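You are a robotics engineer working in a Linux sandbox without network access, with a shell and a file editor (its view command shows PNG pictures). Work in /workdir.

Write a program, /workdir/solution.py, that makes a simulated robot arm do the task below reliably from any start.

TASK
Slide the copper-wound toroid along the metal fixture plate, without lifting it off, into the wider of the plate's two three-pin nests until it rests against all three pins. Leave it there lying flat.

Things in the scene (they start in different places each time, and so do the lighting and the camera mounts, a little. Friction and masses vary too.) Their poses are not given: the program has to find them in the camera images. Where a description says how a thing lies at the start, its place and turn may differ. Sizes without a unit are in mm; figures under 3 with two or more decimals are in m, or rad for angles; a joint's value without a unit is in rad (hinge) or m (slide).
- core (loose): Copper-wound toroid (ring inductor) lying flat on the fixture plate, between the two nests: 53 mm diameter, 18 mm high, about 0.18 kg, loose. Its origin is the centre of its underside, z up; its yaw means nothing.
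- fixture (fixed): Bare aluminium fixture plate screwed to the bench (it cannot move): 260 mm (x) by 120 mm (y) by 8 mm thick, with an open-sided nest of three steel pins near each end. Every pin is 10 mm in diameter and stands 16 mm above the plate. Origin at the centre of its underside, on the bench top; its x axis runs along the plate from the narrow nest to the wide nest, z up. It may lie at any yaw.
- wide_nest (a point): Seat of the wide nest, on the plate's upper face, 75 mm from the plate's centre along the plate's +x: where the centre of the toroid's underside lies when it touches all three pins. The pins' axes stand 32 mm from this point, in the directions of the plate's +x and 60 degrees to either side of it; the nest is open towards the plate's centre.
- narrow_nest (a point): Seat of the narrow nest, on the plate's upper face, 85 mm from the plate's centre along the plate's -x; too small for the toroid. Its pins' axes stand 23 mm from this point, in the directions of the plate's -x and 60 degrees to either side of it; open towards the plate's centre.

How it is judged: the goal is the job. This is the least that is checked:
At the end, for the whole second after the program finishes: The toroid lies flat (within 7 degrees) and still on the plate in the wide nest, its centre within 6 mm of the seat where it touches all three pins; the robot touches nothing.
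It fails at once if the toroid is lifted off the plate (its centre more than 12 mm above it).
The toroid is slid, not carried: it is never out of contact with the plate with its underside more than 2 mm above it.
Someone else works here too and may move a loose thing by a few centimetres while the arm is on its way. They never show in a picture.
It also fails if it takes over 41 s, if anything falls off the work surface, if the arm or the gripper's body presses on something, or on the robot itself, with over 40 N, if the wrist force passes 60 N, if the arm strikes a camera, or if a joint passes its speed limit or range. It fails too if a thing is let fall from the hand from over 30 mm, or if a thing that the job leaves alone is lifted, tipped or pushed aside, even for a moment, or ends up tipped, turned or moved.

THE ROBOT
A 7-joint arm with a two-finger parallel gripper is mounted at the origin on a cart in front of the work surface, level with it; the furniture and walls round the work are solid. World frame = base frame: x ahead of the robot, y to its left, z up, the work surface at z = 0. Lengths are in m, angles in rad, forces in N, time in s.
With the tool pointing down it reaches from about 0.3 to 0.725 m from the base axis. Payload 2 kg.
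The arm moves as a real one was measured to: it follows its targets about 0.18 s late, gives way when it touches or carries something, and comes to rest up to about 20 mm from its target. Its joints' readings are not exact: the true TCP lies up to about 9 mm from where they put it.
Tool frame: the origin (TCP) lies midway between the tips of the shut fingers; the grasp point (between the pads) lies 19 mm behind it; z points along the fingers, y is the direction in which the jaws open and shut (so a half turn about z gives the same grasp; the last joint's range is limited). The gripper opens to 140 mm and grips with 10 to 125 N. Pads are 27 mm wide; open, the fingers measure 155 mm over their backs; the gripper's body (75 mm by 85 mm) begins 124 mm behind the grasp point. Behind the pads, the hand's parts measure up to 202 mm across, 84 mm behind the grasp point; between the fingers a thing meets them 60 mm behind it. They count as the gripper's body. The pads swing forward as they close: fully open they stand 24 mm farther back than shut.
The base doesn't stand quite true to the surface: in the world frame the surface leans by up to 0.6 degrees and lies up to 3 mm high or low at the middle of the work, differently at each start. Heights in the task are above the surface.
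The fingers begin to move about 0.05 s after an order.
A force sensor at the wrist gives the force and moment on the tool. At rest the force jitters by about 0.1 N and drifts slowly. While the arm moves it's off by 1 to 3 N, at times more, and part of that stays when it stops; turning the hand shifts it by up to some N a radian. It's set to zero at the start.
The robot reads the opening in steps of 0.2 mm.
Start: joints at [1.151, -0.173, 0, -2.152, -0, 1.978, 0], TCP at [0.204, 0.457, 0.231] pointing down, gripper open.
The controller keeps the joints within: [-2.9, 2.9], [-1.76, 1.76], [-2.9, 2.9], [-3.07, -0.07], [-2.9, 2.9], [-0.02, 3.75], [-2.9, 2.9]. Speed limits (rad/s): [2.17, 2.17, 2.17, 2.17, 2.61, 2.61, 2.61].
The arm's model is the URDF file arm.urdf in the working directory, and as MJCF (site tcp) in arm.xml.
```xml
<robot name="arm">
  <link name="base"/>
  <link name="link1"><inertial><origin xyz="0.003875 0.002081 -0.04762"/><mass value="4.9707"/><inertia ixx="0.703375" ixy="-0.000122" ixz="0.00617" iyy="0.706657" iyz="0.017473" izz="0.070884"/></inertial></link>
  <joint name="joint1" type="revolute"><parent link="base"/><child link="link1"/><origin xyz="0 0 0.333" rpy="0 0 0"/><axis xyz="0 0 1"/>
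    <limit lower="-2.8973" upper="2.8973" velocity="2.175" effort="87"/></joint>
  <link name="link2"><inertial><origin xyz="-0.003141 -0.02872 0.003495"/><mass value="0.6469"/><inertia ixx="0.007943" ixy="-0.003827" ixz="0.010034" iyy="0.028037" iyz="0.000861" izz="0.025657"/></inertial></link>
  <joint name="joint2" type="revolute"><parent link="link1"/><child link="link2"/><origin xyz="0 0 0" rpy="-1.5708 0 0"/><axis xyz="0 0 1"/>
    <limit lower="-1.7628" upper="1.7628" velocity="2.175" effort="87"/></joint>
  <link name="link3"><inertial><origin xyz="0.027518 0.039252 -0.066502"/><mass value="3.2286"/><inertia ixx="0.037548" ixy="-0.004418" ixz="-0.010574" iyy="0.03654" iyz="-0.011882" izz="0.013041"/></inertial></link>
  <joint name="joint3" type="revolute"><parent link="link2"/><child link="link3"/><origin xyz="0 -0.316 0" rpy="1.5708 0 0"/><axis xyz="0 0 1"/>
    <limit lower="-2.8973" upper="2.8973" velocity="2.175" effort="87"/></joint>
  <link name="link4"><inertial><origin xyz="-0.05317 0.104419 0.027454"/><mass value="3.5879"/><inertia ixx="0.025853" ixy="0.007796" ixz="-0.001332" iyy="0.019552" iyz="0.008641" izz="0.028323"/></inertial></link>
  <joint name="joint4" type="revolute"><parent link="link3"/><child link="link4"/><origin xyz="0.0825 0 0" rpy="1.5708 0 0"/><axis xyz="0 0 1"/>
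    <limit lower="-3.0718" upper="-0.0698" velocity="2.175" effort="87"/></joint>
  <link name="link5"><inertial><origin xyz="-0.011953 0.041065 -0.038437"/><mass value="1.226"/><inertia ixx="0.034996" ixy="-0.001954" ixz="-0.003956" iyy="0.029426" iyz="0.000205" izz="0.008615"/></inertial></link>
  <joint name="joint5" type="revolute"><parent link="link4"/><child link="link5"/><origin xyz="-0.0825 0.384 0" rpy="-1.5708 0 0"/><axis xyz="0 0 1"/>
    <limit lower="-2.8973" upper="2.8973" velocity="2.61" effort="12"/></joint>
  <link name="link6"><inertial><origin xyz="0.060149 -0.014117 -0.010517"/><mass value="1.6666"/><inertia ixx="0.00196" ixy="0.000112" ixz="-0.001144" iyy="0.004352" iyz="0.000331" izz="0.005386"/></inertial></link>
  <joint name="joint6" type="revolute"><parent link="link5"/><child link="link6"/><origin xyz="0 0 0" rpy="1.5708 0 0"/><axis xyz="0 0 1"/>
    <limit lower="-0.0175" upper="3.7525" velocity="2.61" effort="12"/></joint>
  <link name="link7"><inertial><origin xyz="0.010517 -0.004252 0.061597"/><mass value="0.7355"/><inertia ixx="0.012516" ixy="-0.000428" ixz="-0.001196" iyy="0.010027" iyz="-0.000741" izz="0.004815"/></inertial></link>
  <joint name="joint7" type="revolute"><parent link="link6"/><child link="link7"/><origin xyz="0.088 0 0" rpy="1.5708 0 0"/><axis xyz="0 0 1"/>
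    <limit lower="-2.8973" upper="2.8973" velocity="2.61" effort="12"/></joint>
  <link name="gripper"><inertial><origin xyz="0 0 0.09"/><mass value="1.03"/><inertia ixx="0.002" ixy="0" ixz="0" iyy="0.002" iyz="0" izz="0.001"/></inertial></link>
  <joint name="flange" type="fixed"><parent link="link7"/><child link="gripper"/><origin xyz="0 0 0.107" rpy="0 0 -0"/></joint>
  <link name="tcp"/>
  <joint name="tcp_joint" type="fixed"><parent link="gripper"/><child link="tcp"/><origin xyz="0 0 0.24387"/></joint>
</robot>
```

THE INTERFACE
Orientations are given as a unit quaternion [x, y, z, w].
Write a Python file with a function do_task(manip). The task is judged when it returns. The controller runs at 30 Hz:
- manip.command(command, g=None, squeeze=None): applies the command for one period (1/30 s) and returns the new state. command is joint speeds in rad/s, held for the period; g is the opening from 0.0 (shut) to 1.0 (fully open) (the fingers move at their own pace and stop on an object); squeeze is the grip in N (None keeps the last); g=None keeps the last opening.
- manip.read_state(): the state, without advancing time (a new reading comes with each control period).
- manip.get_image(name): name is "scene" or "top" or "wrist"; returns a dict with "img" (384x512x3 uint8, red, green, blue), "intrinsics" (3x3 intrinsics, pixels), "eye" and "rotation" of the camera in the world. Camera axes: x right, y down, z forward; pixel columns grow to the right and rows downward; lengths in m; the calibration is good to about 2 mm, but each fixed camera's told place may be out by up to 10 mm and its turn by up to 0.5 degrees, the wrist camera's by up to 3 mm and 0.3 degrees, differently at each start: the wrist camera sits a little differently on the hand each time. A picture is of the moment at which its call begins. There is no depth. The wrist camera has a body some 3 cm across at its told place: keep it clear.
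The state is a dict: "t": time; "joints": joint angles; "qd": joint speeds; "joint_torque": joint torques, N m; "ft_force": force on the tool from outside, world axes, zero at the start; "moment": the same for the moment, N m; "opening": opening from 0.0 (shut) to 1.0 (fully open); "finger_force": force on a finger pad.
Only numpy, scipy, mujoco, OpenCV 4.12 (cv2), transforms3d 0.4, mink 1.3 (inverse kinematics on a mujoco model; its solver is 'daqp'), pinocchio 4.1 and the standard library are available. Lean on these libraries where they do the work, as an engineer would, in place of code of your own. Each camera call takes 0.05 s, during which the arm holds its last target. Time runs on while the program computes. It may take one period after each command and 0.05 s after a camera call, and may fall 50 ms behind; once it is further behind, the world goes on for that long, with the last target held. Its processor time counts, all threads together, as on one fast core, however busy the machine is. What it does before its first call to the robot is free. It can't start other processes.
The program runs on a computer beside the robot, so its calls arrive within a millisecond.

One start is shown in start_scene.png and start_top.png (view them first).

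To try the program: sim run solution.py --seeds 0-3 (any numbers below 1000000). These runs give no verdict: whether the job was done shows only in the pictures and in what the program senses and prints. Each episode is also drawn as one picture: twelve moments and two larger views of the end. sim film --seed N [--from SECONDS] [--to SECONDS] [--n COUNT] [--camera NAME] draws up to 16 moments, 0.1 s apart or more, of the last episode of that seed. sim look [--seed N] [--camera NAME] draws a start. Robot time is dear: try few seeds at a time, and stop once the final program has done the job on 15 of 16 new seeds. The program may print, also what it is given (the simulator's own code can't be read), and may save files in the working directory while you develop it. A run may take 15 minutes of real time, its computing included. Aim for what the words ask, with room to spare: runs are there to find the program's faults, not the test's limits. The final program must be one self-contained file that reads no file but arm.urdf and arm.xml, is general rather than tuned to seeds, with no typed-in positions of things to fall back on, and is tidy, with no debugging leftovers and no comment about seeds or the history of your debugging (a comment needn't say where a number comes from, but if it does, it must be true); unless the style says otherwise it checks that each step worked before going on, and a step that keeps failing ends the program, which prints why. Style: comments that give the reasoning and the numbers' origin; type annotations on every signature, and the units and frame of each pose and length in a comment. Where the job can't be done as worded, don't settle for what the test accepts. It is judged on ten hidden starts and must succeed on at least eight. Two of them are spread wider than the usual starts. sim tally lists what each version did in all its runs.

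```bash
cd /workdir; ls -la; cat arm.xml; sim --help
```

View /workdir/start_scene.png

View /workdir/start_top.png

```text
total 460
drwxr-xr-x  3 agent agent   4096 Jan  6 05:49 .
drwxr-xr-x 23 root  root    4096 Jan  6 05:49 ..
-rw-r--r--  1 agent agent   3564 Jan  1  1970 arm.urdf
-rw-r--r--  1 agent agent   2537 Jan  1  1970 arm.xml
drwxr-xr-x  2 agent agent   4096 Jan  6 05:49 pics
-rw-r--r--  1 agent agent 251375 Jan  1  1970 start_scene.png
-rw-r--r--  1 agent agent 193246 Jan  1  1970 start_top.png
<mujoco model="arm">
  <compiler angle="radian" eulerseq="XYZ"/>
  <worldbody>
    <body name="link1" pos="0 0 0.333" euler="0 0 0">
      <joint name="joint1" axis="0 0 1" range="-2.8973 2.8973" armature="0.0347"/>
      <inertial pos="0.003875 0.002081 -0.04762" mass="4.9707" fullinertia="0.703375 0.706657 0.070884 -0.000122 0.00617 0.017473"/>
      <body name="link2" pos="0 0 0" euler="-1.5708 0 0">
        <joint name="joint2" axis="0 0 1" range="-1.7628 1.7628" armature="0.0878"/>
        <inertial pos="-0.003141 -0.02872 0.003495" mass="0.6469" fullinertia="0.007943 0.028037 0.025657 -0.003827 0.010034 0.000861"/>
        <body name="link3" pos="0 -0.316 0" euler="1.5708 0 0">
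          <joint name="joint3" axis="0 0 1" range="-2.8973 2.8973" armature="0.0958"/>
          <inertial pos="0.027518 0.039252 -0.066502" mass="3.2286" fullinertia="0.037548 0.03654 0.013041 -0.004418 -0.010574 -0.011882"/>
          <body name="link4" pos="0.0825 0 0" euler="1.5708 0 0">
            <joint name="joint4" axis="0 0 1" range="-3.0718 -0.0698" armature="0.032"/>
            <inertial pos="-0.05317 0.104419 0.027454" mass="3.5879" fullinertia="0.025853 0.019552 0.028323 0.007796 -0.001332 0.008641"/>
            <body name="link5" pos="-0.0825 0.384 0" euler="-1.5708 0 0">
              <joint name="joint5" axis="0 0 1" range="-2.8973 2.8973" armature="0.0621"/>
              <inertial pos="-0.011953 0.041065 -0.038437" mass="1.226" fullinertia="0.034996 0.029426 0.008615 -0.001954 -0.003956 0.000205"/>
              <body name="link6" pos="0 0 0" euler="1.5708 0 0">
                <joint name="joint6" axis="0 0 1" range="-0.0175 3.7525" armature="0.0664"/>
                <inertial pos="0.060149 -0.014117 -0.010517" mass="1.6666" fullinertia="0.00196 0.004352 0.005386 0.000112 -0.001144 0.000331"/>
                <body name="link7" pos="0.088 0 0" euler="1.5708 0 0">
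                  <joint name="joint7" axis="0 0 1" range="-2.8973 2.8973" armature="0.021"/>
                  <inertial pos="0.010517 -0.004252 0.061597" mass="0.7355" fullinertia="0.012516 0.010027 0.004815 -0.000428 -0.001196 -0.000741"/>
                  <body name="gripper" pos="0 0 0.107" euler="0 0 -0">
                    <inertial pos="0 0 0.090" mass="1.03" diaginertia="0.002 0.002 0.001"/>
                    <site name="tcp" pos="0 0 0.24387"/>
                  </body>
                </body>
              </body>
            </body>
          </body>
        </body>
      </body>
    </body>
  </worldbody>
</mujoco>usage: sim [-h] {run,look,film,tally} ...

positional arguments:
  {run,look,film,tally}

options:
  -h, --help            show this help message and exit
```

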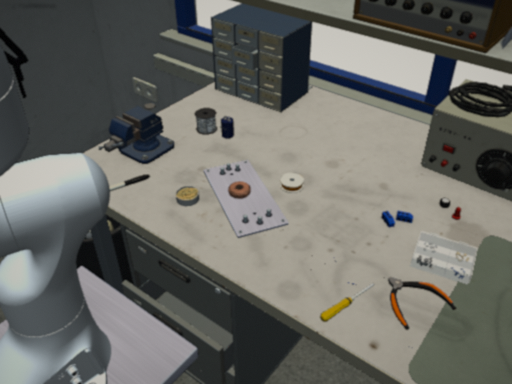

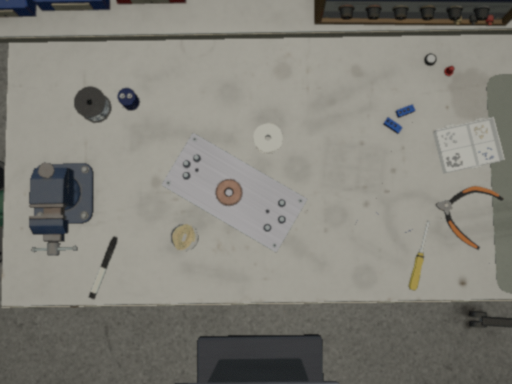

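```bash
cd /workdir; for c in run look film tally; do sim $c --help; done; for s in 1 2 3 4 5 6; do sim look --seed $s --camera top; done; sim look --seed 1 --camera wrist; ls pics; nproc; python -c "import cv2,scipy;print(scipy.__version__)"
```

```text
usage: sim run [-h] [--seeds SEEDS] [--film] program

positional arguments:
  program

options:
  -h, --help     show this help message and exit
  --seeds SEEDS
  --film
usage: sim look [-h] [--seed SEED] [--camera CAMERA]

options:
  -h, --help       show this help message and exit
  --seed SEED
  --camera CAMERA
usage: sim film [-h] [--seed SEED] [--from START] [--to STOP] [--n N]
                [--camera CAMERA]

options:
  -h, --help       show this help message and exit
  --seed SEED
  --from START
  --to STOP
  --n N
  --camera CAMERA
usage: sim tally [-h] [program]

positional arguments:
  program

options:
  -h, --help  show this help message and exit
picture: /workdir/pics/look_1.png
picture: /workdir/pics/look_2.png
picture: /workdir/pics/look_3.png
picture: /workdir/pics/look_4.png
picture: /workdir/pics/look_5.png
picture: /workdir/pics/look_6.png
picture: /workdir/pics/look_7.png
look_1.png
look_2.png
look_3.png
look_4.png
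look_5.png
look_6.png
look_7.png
4
1.16.1
```

```bash
cd /workdir; python -c "
import cv2,numpy as np
I=[cv2.imread(f'pics/look_{i}.png') for i in range(1,8)]
print([i.shape for i in I])
cv2.imwrite('m.png',np.vstack([np.hstack(I[:3]),np.hstack(I[3:6])]))"
```

View /workdir/m.png

View /workdir/pics/look_7.png

```text
[(384, 512, 3), (384, 512, 3), (384, 512, 3), (384, 512, 3), (384, 512, 3), (384, 512, 3), (384, 512, 3)]
```

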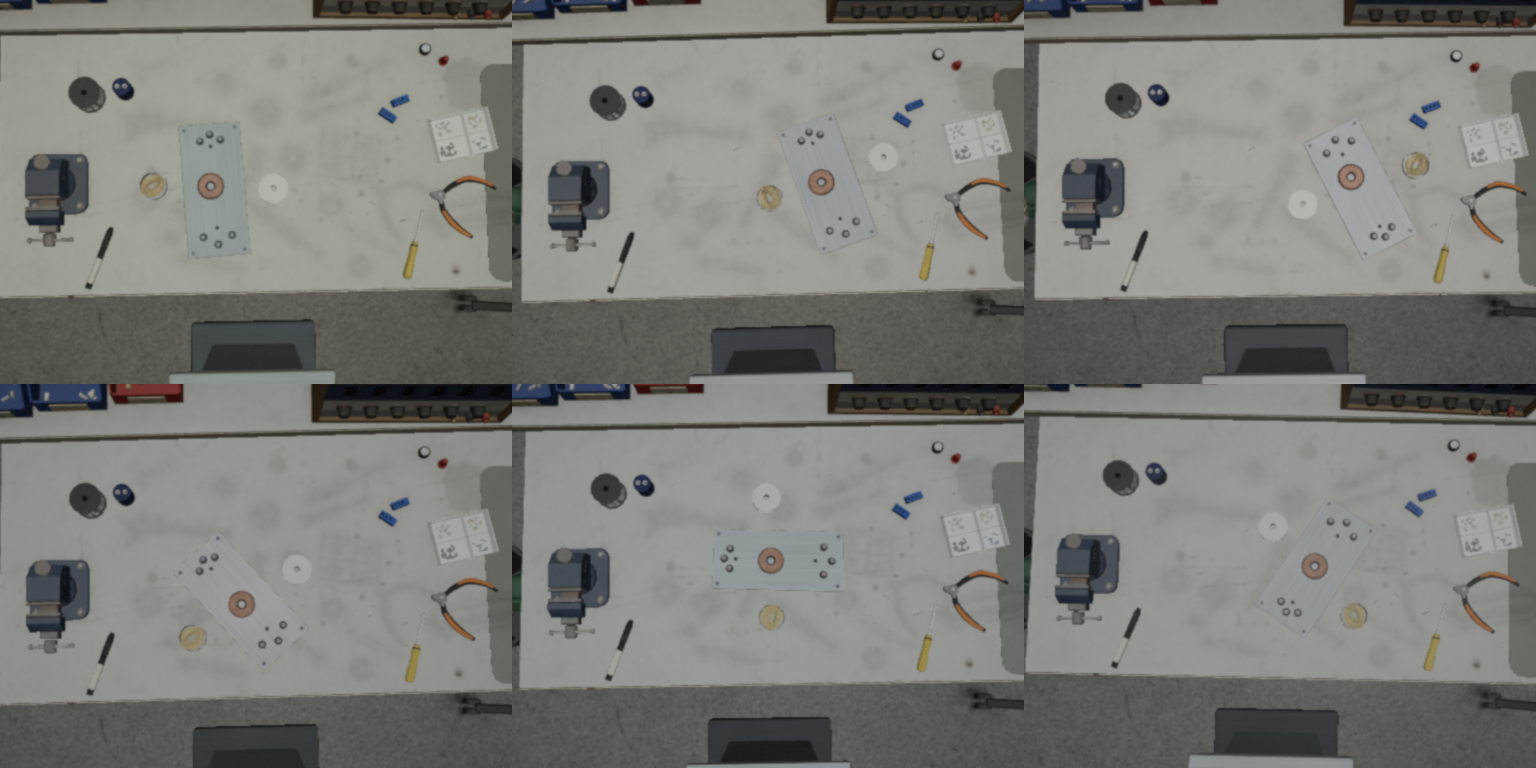

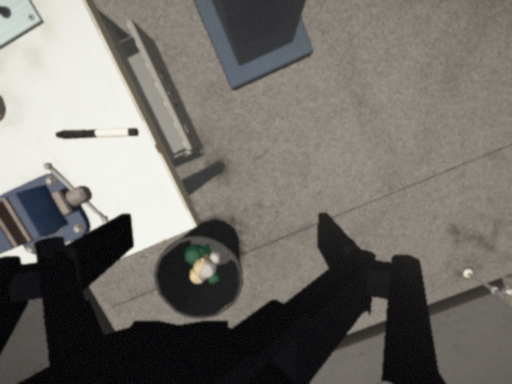

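```bash
cd /workdir; mkdir -p dev; cat > dev/probe.py <<'E'
import numpy as np, mujoco, pickle, cv2
from scipy.spatial.transform import Rotation as Rot
m=mujoco.MjModel.from_xml_path('arm.xml'); d=mujoco.MjData(m)
def fk(q):
    d.qpos[:]=q; mujoco.mj_kinematics(m,d); mujoco.mj_comPos(m,d)
    return d.site_xpos[0].copy(), d.site_xmat[0].reshape(3,3).copy()
def ik(p,R,q):
    q=q.copy()
    for i in range(50):
        p0,R0=fk(q); J=np.zeros((6,7)); mujoco.mj_jacSite(m,d,J[:3],J[3:],0)
        e=np.r_[p-p0,Rot.from_matrix(R@R0.T).as_rotvec()]
        q+=0.5*np.linalg.pinv(J)@e
    return q
def do_task(manip):
    L=[];S=[]
    s=manip.read_state(); qc=np.array(s['joints']); print(s)
    def snap(n):
        im=manip.get_image(n); s=manip.read_state(); S.append((n,im,s))
        p,R=fk(s['joints'])
        print(n,im['eye'],np.round(im['rotation'],3).tolist(),im['intrinsics'].tolist())
        if n=='wrist': print(' in tool',R.T@(im['eye']-p),np.round(R.T@im['rotation'],4).tolist())
    def go(p,yaw,T,g=None,wait=30):
        nonlocal qc
        R=Rot.from_euler('z',yaw).as_matrix()@np.diag([1,-1,-1.])
        q1=ik(np.array(p),R,qc); q0=qc.copy(); n=int(T*30)
        for i in range(1,n+wait+1):
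            u=min(1,i/n); u=u**3*(10-15*u+6*u*u); q=q0+(q1-q0)*u
            s=manip.command((q-qc)*30,g=g); qc=q; L.append((qc.copy(),s))
        print('err',fk(s['joints'])[0]-p,np.round(s['joints']-qc,4),s['ft_force'],s['opening'])
    for n in('top','scene','wrist'): snap(n)
    print(fk(qc))
    go([.5,.05,.2],1.15,2); snap('wrist')
    go([.5,.05,.12],0,1.5,g=.22); snap('wrist'); snap('scene')
    go([.5,.05,.07],-2,2,g=0); snap('wrist'); snap('scene')
    go([.5,.02,.07],-2,1,g=.22); snap('wrist')
    go([.51,.02,.07],-2,1,g=.5); snap('wrist')
    pickle.dump((L,S),open('dev/p0.pkl','wb'))
E
sim run dev/probe.py --seeds 0
```

```text
seed 0: stopped at 0.15 s: the program stopped with an error, or used up its computing time (0.15 s)
  peaks (forces smoothed over 0.04 s; joint_speed as a share of its limit): {'wrist_N': 0.04, 'joint_speed': 0.0}
  printed:
    Traceback (most recent call last):
      File "/workdir/dev/probe.py", line 30, in do_task
        for n in('top','scene','wrist'): snap(n)
                                         ~~~~^^^
      File "/workdir/dev/probe.py", line 21, in snap
        if n=='wrist': print(' in tool',R.T@(im['eye']-p),np.round(R.T@im['rotation'],4).tolist())
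                                                                   ~~~^~~~~~~~~~~~~~~
    ValueError: matmul: Input operand 1 has a mismatch in its core dimension 0, with gufunc signature (n?,k),(k,m?)->(n?,m?) (size 4 is different from 3)
    {'t': 0.0, 'joints': array([ 1.15097431e+00, -1.68277567e-01,  4.98147984e-05, -2.15220038e+00,
           -6.66019024e-08,  1.97823675e+00,  4.89176032e-05]), 'qd': array([-8.04635133e-04, -5.20229985e-04, -9.89854399e-04, -5.10016342e-04,
           -6.52605176e-05,  1.41046212e-03,  1.86251156e-04]), 'joint_torque': array([ -0.07757291, -26.59652313,  -0.24935722,  24.37505884,
             0.6332277 ,   2.67706897,   0.03465603]), 'ft_force': array([0., 0., 0.]), 'moment': array([-0.00288043, -0.00186317, -0.00433262]), 'finger_force': 0.0, 'opening': 1.0004785714285713}
    top [ 0.40033453 -0.0043273   1.35224119] [-0.706, 0.706, -0.035, 0.038] [[687.7867280825019, 0.0, 260.3111425942438], [0.0, 687.7867280825019, 185.35393186530905], [0.0, 0.0, 1.0]]
    scene [-0.19871161 -0.57802051  0.74490317] [0.799, -0.414, 0.184, -0.397] [[507.81629090091724, 0.0, 266.0393395658025], [0.0, 507.81629090091724, 185.79481017018122], [0.0, 0.0, 1.0]]
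    wrist [0.15465559 0.40640332 0.45306923] [0.206, 0.973, 0.098, 0.021] [[275.656907054794, 0.0, 258.7848162842991], [0.0, 275.656907054794, 194.0607628861913], [0.0, 0.0, 1.0]]
1 run
```

```bash
cd /workdir; sed -i "s/R.T@im\['rotation'\]/R.T@Rot.from_quat(im['rotation']).as_matrix()/" dev/probe.py; sim run dev/probe.py --seeds 0; python -c "
import pickle,cv2,numpy as np
L,S=pickle.load(open('dev/p0.pkl','rb'))
I=[s[1]['img'][...,::-1] for s in S[1:]]
cv2.imwrite('m.png',np.vstack([np.hstack(I[i:i+3]) for i in (0,3,6)]))"
```

View /workdir/m.png

```text
seed 0: ran (14.3 s)
  peaks (forces smoothed over 0.04 s; joint_speed as a share of its limit): {'wrist_N': 1.55, 'joint_speed': 0.68}
  printed:
    {'t': 0.0, 'joints': array([ 1.15097431e+00, -1.68277567e-01,  4.98147984e-05, -2.15220038e+00,
           -6.66019024e-08,  1.97823675e+00,  4.89176032e-05]), 'qd': array([-8.04635133e-04, -5.20229985e-04, -9.89854399e-04, -5.10016342e-04,
           -6.52605176e-05,  1.41046212e-03,  1.86251156e-04]), 'joint_torque': array([ -0.07757291, -26.59652313,  -0.24935722,  24.37505884,
             0.6332277 ,   2.67706897,   0.03465603]), 'ft_force': array([0., 0., 0.]), 'moment': array([-0.00288043, -0.00186317, -0.00433262]), 'finger_force': 0.0, 'opening': 1.0004785714285713}
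    top [ 0.40033453 -0.0043273   1.35224119] [-0.706, 0.706, -0.035, 0.038] [[687.7867280825019, 0.0, 260.3111425942438], [0.0, 687.7867280825019, 185.35393186530905], [0.0, 0.0, 1.0]]
    scene [-0.19871161 -0.57802051  0.74490317] [0.799, -0.414, 0.184, -0.397] [[507.81629090091724, 0.0, 266.0393395658025], [0.0, 507.81629090091724, 185.79481017018122], [0.0, 0.0, 1.0]]
    wrist [0.15465559 0.40640332 0.45306923] [0.206, 0.973, 0.098, 0.021] [[275.656907054794, 0.0, 258.7848162842991], [0.0, 275.656907054794, 194.0607628861913], [0.0, 0.0, 1.0]]
     in tool [-0.06636852 -0.02439094 -0.22428047] [[-0.0016, 0.9789, 0.2043], [-1.0, -0.0017, 0.0003], [0.0007, -0.2043, 0.9789]]
    (array([0.20345888, 0.45588808, 0.22838216]), array([[ 4.07590040e-01,  9.13162085e-01, -2.31629476e-03],
           [ 9.13147320e-01, -4.07596622e-01, -5.19286026e-03],
           [-5.68603702e-03,  1.43977171e-06, -9.99983834e-01]]))
    err [-0.00174498  0.00330646 -0.00167779] [ 0.0016  0.0183 -0.0001  0.0146  0.0196 -0.0163  0.0156] [ 0.0153523   0.28196541 -0.63197809] 1.0004785714285713
    wrist [0.4516086  0.00332508 0.42335235] [0.22, 0.97, 0.1, 0.014] [[275.656907054794, 0.0, 258.7848162842991], [0.0, 275.656907054794, 194.0607628861913], [0.0, 0.0, 1.0]]
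     in tool [-0.06636584 -0.02440332 -0.22431951] [[-0.0017, 0.9789, 0.2043], [-1.0, -0.0018, 0.0003], [0.0007, -0.2043, 0.9789]]
    err [-0.00244534 -0.00236679  0.00094593] [ 0.0185 -0.0018 -0.0172  0.0041 -0.0134 -0.0146 -0.014 ] [ 1.03274889 -1.14342885 -0.25203342] 0.2195142857142857
    wrist [0.43251266 0.07268138 0.34560158] [0.694, 0.713, 0.067, 0.072] [[275.656907054794, 0.0, 258.7848162842991], [0.0, 275.656907054794, 194.0607628861913], [0.0, 0.0, 1.0]]
     in tool [-0.06635967 -0.02443421 -0.22432999] [[-0.0017, 0.9789, 0.2044], [-1.0, -0.0019, 0.0003], [0.0007, -0.2044, 0.9789]]
    scene [-0.19871161 -0.57802051  0.74490317] [0.799, -0.414, 0.184, -0.397] [[507.81629090091724, 0.0, 266.0393395658025], [0.0, 507.81629090091724, 185.79481017018122], [0.0, 0.0, 1.0]]
    err [-0.00316332 -0.00226601  0.0014322 ] [ 0.0175 -0.0018 -0.0166  0.0053 -0.0152 -0.0195 -0.0125] [-0.62927894 -3.6265685   0.20324292] 0.0
    wrist [0.54796528 0.10154573 0.29460049] [0.974, -0.199, -0.025, 0.107] [[275.656907054794, 0.0, 258.7848162842991], [0.0, 275.656907054794, 194.0607628861913], [0.0, 0.0, 1.0]]
     in tool [-0.06633033 -0.02443071 -0.2243182 ] [[-0.0016, 0.9789, 0.2044], [-1.0, -0.0017, 0.0003], [0.0007, -0.2044, 0.9789]]
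    scene [-0.19871161 -0.57802051  0.74490317] [0.799, -0.414, 0.184, -0.397] [[507.81629090091724, 0.0, 266.0393395658025], [0.0, 507.81629090091724, 185.79481017018122], [0.0, 0.0, 1.0]]
    err [-0.00258376  0.00165661  0.0003065 ] [ 0.0065  0.0041  0.0019  0.0089 -0.0114 -0.0192  0.0311] [-0.9092722  -3.64640201  0.35949287] 0.2195142857142857
    wrist [0.55089812 0.07348336 0.2933865 ] [0.97, -0.217, -0.028, 0.107] [[275.656907054794, 0.0, 258.7848162842991], [0.0, 275.656907054794, 194.0607628861913], [0.0, 0.0, 1.0]]
     in tool [-0.06635019 -0.02442634 -0.22431251] [[-0.0016, 0.9789, 0.2044], [-1.0, -0.0017, 0.0003], [0.0007, -0.2044, 0.9789]]
    err [-0.00962587  0.00240101 -0.00114852] [ 0.0093 -0.0183  0.0005 -0.0204 -0.0266 -0.0045  0.0385] [-0.89851323 -3.49946507 -0.27782311] 0.4995357142857142
    wrist [0.55293837 0.07387086 0.29221296] [0.97, -0.215, -0.027, 0.105] [[275.656907054794, 0.0, 258.7848162842991], [0.0, 275.656907054794, 194.0607628861913], [0.0, 0.0, 1.0]]
     in tool [-0.06636419 -0.0244317  -0.22434983] [[-0.0017, 0.9789, 0.2043], [-1.0, -0.0018, 0.0003], [0.0006, -0.2043, 0.9789]]
seed 0 drawn, picture: /workdir/pics/film_2_0.png
1 run
```

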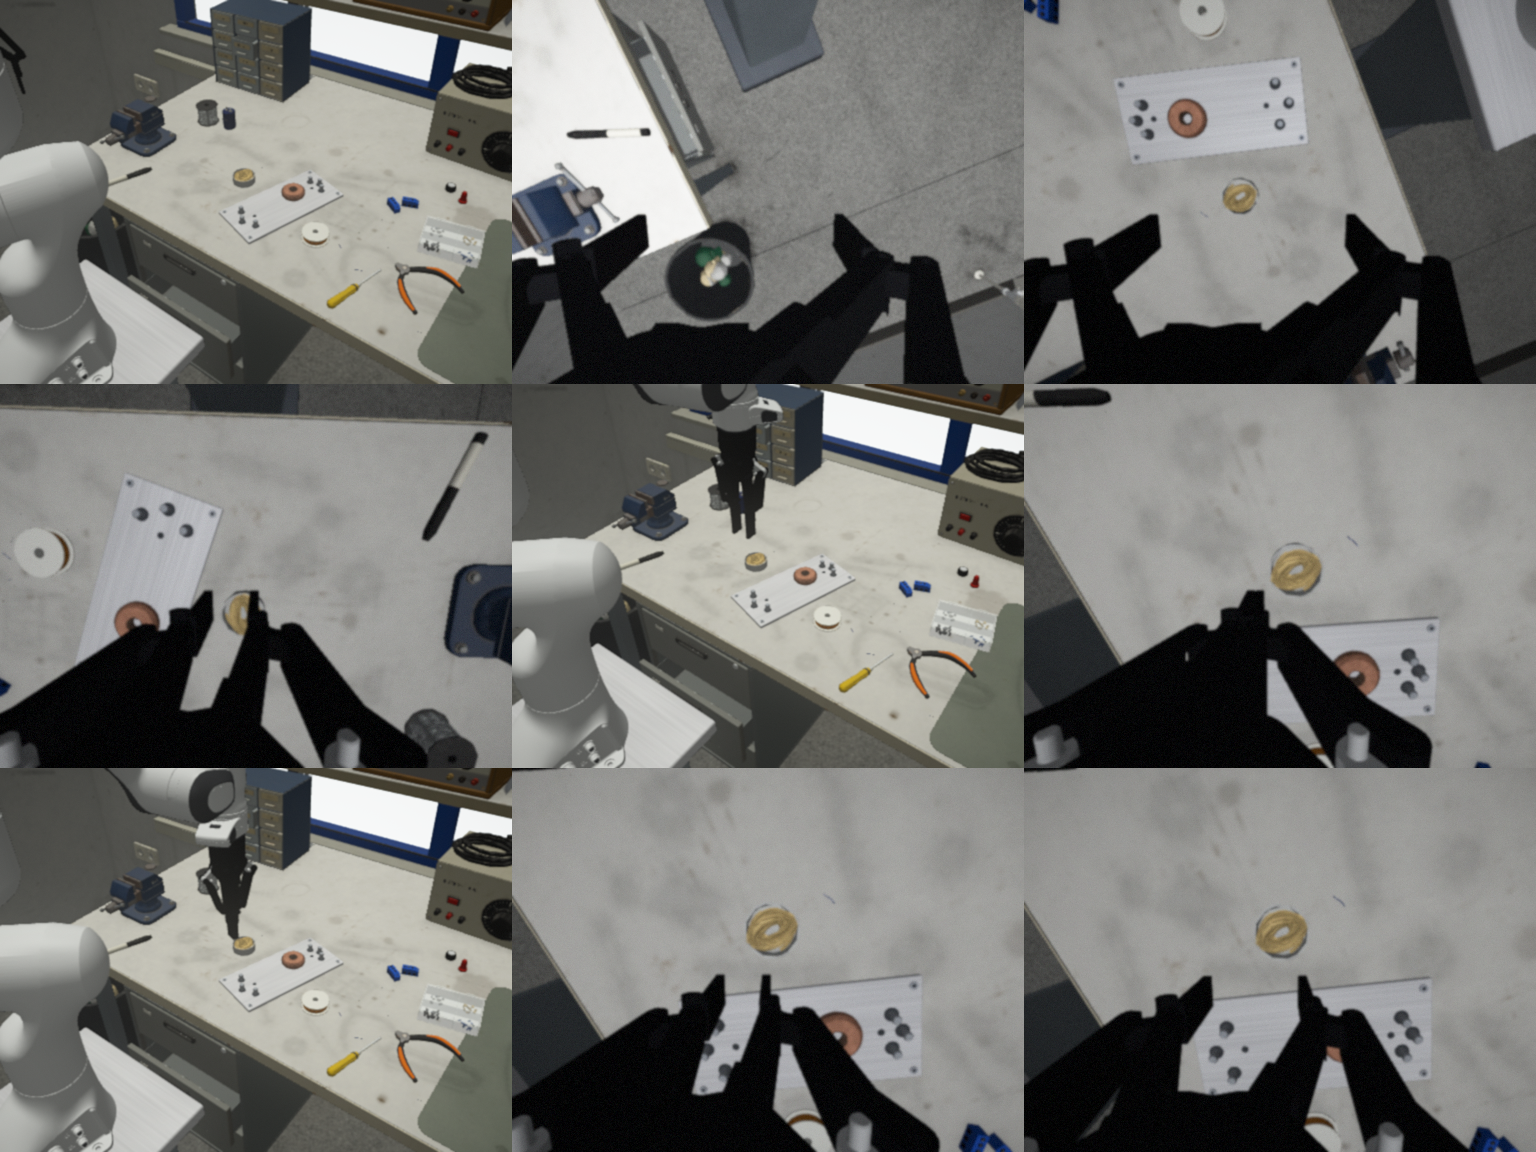

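```bash
cd /workdir; cat > dev/an.py <<'E'
import pickle,numpy as np,cv2,mujoco
np.set_printoptions(precision=3,suppress=True,linewidth=170)
L,S=pickle.load(open('dev/p0.pkl','rb'))
qc=np.array([l[0] for l in L]);q=np.array([l[1]['joints'] for l in L]);qd=np.array([l[1]['qd'] for l in L]);t=np.array([l[1]['t'] for l in L])
for i in list(range(0,75,3))+list(range(255,375,4)): print(round(t[i],3),qc[i]-q[i],qd[i],L[i][1]['ft_force'],round(L[i][1]['opening'],3))
I=S[4][1]['img'][...,::-1]
a=cv2.resize(I[70:300,30:290],None,fx=3,fy=3,interpolation=cv2.INTER_CUBIC)
b=cv2.resize(S[3][1]['img'][0:230,70:330,::-1],None,fx=3,fy=3,interpolation=cv2.INTER_CUBIC)
cv2.imwrite('m.png',np.hstack([a,b]))
E
python dev/an.py; python -c "import matplotlib"
```

View /workdir/m.png

```text
0.183 [-0.  0. -0.  0. -0. -0.  0.] [ 0.    -0.    -0.     0.     0.    -0.    -0.001] [ 0.087  0.122 -0.06 ] 1.0
0.283 [-0.001 -0.    -0.002 -0.    -0.     0.    -0.003] [ 0. -0.  0. -0. -0.  0.  0.] [ 0.047 -0.228  0.043] 1.0
0.383 [-0.005 -0.    -0.009 -0.001 -0.002  0.001 -0.013] [-0.     0.001  0.001  0.     0.001  0.    -0.   ] [ 0.005 -0.134 -0.078] 1.0
0.483 [-0.012 -0.001 -0.022 -0.002 -0.005  0.002 -0.034] [ 0.     0.    -0.039  0.001  0.001  0.    -0.001] [-0.509  0.05  -0.367] 1.0
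0.583 [-0.024 -0.001 -0.039 -0.003 -0.009  0.005 -0.066] [-0.025  0.    -0.119 -0.    -0.001 -0.001 -0.074] [-2.194  0.863 -0.908] 1.0
0.683 [-0.035 -0.002 -0.056 -0.006 -0.016  0.009 -0.097] [-0.103  0.    -0.209 -0.001 -0.002  0.    -0.276] [-2.755  1.286 -0.01 ] 1.0
0.783 [-0.044 -0.003 -0.073 -0.009 -0.022  0.013 -0.121] [-0.176 -0.002 -0.311 -0.    -0.048 -0.    -0.448] [-2.599  1.262  0.153] 1.0
0.883 [-0.049 -0.004 -0.088 -0.012 -0.025  0.019 -0.141] [-0.237  0.    -0.41  -0.    -0.077  0.001 -0.594] [-1.912  0.349 -0.64 ] 1.0
0.983 [-0.053 -0.006 -0.1   -0.016 -0.028  0.023 -0.156] [-0.281  0.004 -0.496 -0.009 -0.093  0.032 -0.716] [-1.402  0.337 -1.22 ] 1.0
1.083 [-0.055 -0.008 -0.108 -0.019 -0.03   0.026 -0.166] [-0.313  0.006 -0.562 -0.018 -0.103  0.054 -0.81 ] [-0.382  2.453  0.505] 1.0
1.183 [-0.055 -0.01  -0.112 -0.021 -0.031  0.026 -0.17 ] [-0.333  0.005 -0.609 -0.027 -0.112  0.064 -0.873] [0.776 0.431 0.037] 1.0
1.283 [-0.054 -0.012 -0.112 -0.022 -0.032  0.026 -0.169] [-0.342 -0.001 -0.632 -0.032 -0.114  0.065 -0.901] [-0.819  0.852  0.287] 1.0
1.383 [-0.05  -0.014 -0.107 -0.023 -0.032  0.026 -0.162] [-0.337 -0.001 -0.631 -0.034 -0.111  0.063 -0.897] [1.701 2.215 0.156] 1.0
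1.483 [-0.045 -0.015 -0.098 -0.023 -0.032  0.026 -0.149] [-0.319 -0.001 -0.604 -0.035 -0.104  0.06  -0.856] [1.424 0.395 0.623] 1.0
1.583 [-0.038 -0.016 -0.086 -0.023 -0.031  0.025 -0.132] [-0.288 -0.001 -0.554 -0.035 -0.095  0.055 -0.783] [0.931 0.505 0.406] 1.0
1.683 [-0.03  -0.017 -0.071 -0.022 -0.029  0.024 -0.111] [-0.248 -0.001 -0.483 -0.035 -0.082  0.049 -0.679] [ 0.378 -0.975 -0.45 ] 1.0
1.783 [-0.022 -0.018 -0.054 -0.021 -0.027  0.022 -0.088] [-0.198 -0.    -0.397 -0.031 -0.065  0.039 -0.554] [-1.196 -0.453 -0.618] 1.0
1.883 [-0.015 -0.018 -0.037 -0.019 -0.025  0.02  -0.065] [-0.143 -0.001 -0.3   -0.026 -0.048  0.03  -0.416] [ 0.873 -1.416 -0.613] 1.0
1.983 [-0.008 -0.018 -0.021 -0.018 -0.023  0.019 -0.043] [-0.089 -0.    -0.203 -0.019 -0.031  0.022 -0.277] [ 0.346 -1.454 -0.306] 1.0
2.083 [-0.003 -0.018 -0.009 -0.016 -0.021  0.018 -0.027] [-0.04  -0.    -0.114 -0.012 -0.017  0.012 -0.149] [-0.192 -1.184 -0.288] 1.0
2.183 [-0.002 -0.018 -0.001 -0.015 -0.02   0.017 -0.017] [ 0.001  0.    -0.043 -0.005 -0.007  0.005 -0.047] [-0.281 -0.277 -0.4  ] 1.0
2.283 [-0.002 -0.018  0.    -0.015 -0.02   0.017 -0.016] [-0.     0.     0.    -0.003  0.001  0.003 -0.002] [-0.409  0.684 -0.166] 1.0
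2.383 [-0.002 -0.018  0.    -0.015 -0.02   0.016 -0.016] [-0.001 -0.001 -0.003 -0.002  0.     0.002 -0.001] [-0.314  0.288 -0.513] 1.0
2.483 [-0.002 -0.018  0.    -0.015 -0.02   0.016 -0.016] [ 0.001 -0.     0.    -0.    -0.001 -0.    -0.   ] [-0.349 -0.008 -0.284] 1.0
2.583 [-0.002 -0.018  0.    -0.015 -0.02   0.016 -0.016] [ 0.001 -0.     0.001  0.     0.     0.     0.   ] [-0.082  0.436 -0.313] 1.0
8.933 [-0.018  0.002  0.017 -0.005  0.015  0.019  0.013] [-0.     0.    -0.001 -0.    -0.    -0.     0.   ] [-0.853 -3.552  0.02 ] 0.0
9.067 [-0.019  0.002  0.016 -0.005  0.015  0.02   0.01 ] [-0.001  0.    -0.     0.    -0.     0.     0.   ] [-0.728 -3.661  0.027] 0.19
9.2 [-0.022  0.001  0.012 -0.006  0.015  0.02   0.003] [-0.014 -0.001  0.001  0.001 -0.001  0.001  0.001] [-0.659 -3.629  0.093] 0.22
9.333 [-0.024 -0.     0.006 -0.008  0.014  0.02  -0.009] [-0.048 -0.     0.    -0.002  0.    -0.    -0.   ] [-0.46  -3.218 -0.076] 0.22
9.467 [-0.023 -0.002 -0.001 -0.009  0.013  0.02  -0.023] [-0.081 -0.     0.    -0.006 -0.     0.003 -0.   ] [-0.648 -3.891  0.033] 0.22
9.6 [-0.018 -0.003 -0.007 -0.01   0.012  0.02  -0.035] [-0.081  0.    -0.013 -0.008  0.     0.004 -0.   ] [-0.231 -4.039  0.802] 0.22
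9.733 [-0.013 -0.004 -0.007 -0.01   0.012  0.02  -0.039] [-0.054  0.    -0.034 -0.007 -0.     0.005 -0.05 ] [-0.713 -3.815 -0.237] 0.22
9.867 [-0.009 -0.004 -0.004 -0.009  0.011  0.019 -0.035] [-0.032 -0.    -0.024 -0.004  0.001  0.002 -0.041] [-1.018 -3.87  -0.181] 0.22
10.0 [-0.007 -0.004 -0.002 -0.009  0.011  0.019 -0.031] [-0.004 -0.    -0.006 -0.001  0.     0.001 -0.008] [-0.898 -4.018  0.071] 0.22
10.133 [-0.006 -0.004 -0.002 -0.009  0.011  0.019 -0.031] [ 0.001  0.     0.001  0.    -0.     0.     0.001] [-0.838 -3.931  0.01 ] 0.22
10.267 [-0.006 -0.004 -0.002 -0.009  0.011  0.019 -0.031] [-0.001  0.    -0.    -0.001  0.     0.    -0.   ] [-1.018 -3.732  0.019] 0.22
10.4 [-0.007 -0.004 -0.002 -0.009  0.011  0.019 -0.031] [-0.     0.002 -0.001 -0.001 -0.     0.     0.   ] [-1.013 -3.703  0.115] 0.22
10.533 [-0.006 -0.004 -0.002 -0.009  0.011  0.019 -0.031] [ 0.     0.    -0.     0.    -0.     0.001 -0.001] [-0.868 -3.636  0.096] 0.22
10.667 [-0.006 -0.004 -0.002 -0.009  0.011  0.019 -0.031] [ 0.     0.    -0.001  0.001 -0.     0.001 -0.001] [-0.832 -3.727  0.216] 0.22
10.8 [-0.007 -0.004 -0.002 -0.009  0.011  0.019 -0.031] [-0.     0.    -0.001  0.     0.     0.     0.   ] [-0.998 -3.756  0.031] 0.22
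10.983 [-0.006 -0.004 -0.002 -0.009  0.011  0.019 -0.031] [ 0.    -0.     0.    -0.    -0.001  0.     0.   ] [-0.835 -3.71   0.238] 0.22
11.117 [-0.007 -0.003 -0.002 -0.008  0.012  0.019 -0.032] [-0.001  0.    -0.     0.     0.     0.002 -0.   ] [-1.127 -3.83   0.203] 0.409
11.25 [-0.007  0.001 -0.002 -0.003  0.016  0.018 -0.034] [ 0.     0.001  0.001 -0.     0.     0.003 -0.002] [-0.938 -3.82   0.041] 0.5
11.383 [-0.008  0.008 -0.001  0.004  0.022  0.015 -0.038] [-0.    -0.001  0.     0.    -0.     0.004 -0.008] [-1.288 -3.82   0.034] 0.5
11.517 [-0.008  0.016 -0.001  0.013  0.028  0.012 -0.041] [-0.     0.001 -0.    -0.     0.     0.009 -0.012] [-1.079 -3.677 -0.036] 0.5
11.65 [-0.009  0.022 -0.001  0.02   0.032  0.009 -0.043] [-0.001  0.011  0.     0.     0.029  0.016 -0.026] [-0.946 -3.484  0.397] 0.5
11.783 [-0.009  0.024 -0.001  0.024  0.031  0.006 -0.042] [-0.     0.02   0.     0.003  0.033  0.015 -0.026] [-0.508 -3.825 -0.032] 0.5
11.917 [-0.009  0.022 -0.001  0.024  0.029  0.005 -0.04 ] [-0.001  0.025 -0.     0.019  0.021  0.001 -0.016] [-0.325 -3.698 -0.108] 0.5
12.05 [-0.009  0.02  -0.001  0.022  0.027  0.005 -0.039] [ 0.001  0.015 -0.     0.012  0.005  0.    -0.005] [-0.789 -3.626 -0.454] 0.5
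12.183 [-0.009  0.018 -0.001  0.021  0.027  0.005 -0.039] [-0.     0.003 -0.001  0.004  0.001  0.    -0.001] [-0.661 -3.543 -0.168] 0.5
12.317 [-0.009  0.018 -0.     0.02   0.027  0.005 -0.039] [-0.     0.    -0.    -0.    -0.001 -0.001 -0.   ] [-0.705 -3.56  -0.324] 0.5
12.45 [-0.009  0.018 -0.     0.02   0.027  0.005 -0.038] [-0.     0.    -0.001 -0.    -0.     0.    -0.   ] [-0.794 -3.623 -0.074] 0.5
12.583 [-0.009  0.018 -0.001  0.02   0.027  0.005 -0.039] [-0.  0.  0. -0. -0.  0.  0.] [-0.68  -3.54  -0.179] 0.5
12.717 [-0.009  0.018 -0.001  0.02   0.027  0.005 -0.038] [-0.     0.001  0.    -0.    -0.001  0.     0.   ] [-0.786 -3.4   -0.413] 0.5
12.85 [-0.009  0.018 -0.001  0.02   0.027  0.004 -0.038] [-0.001 -0.     0.     0.    -0.001 -0.     0.   ] [-0.84  -3.565 -0.15 ] 0.5
Traceback (most recent call last):
  File "<string>", line 1, in <module>
    import matplotlib
ModuleNotFoundError: No module named 'matplotlib'
```

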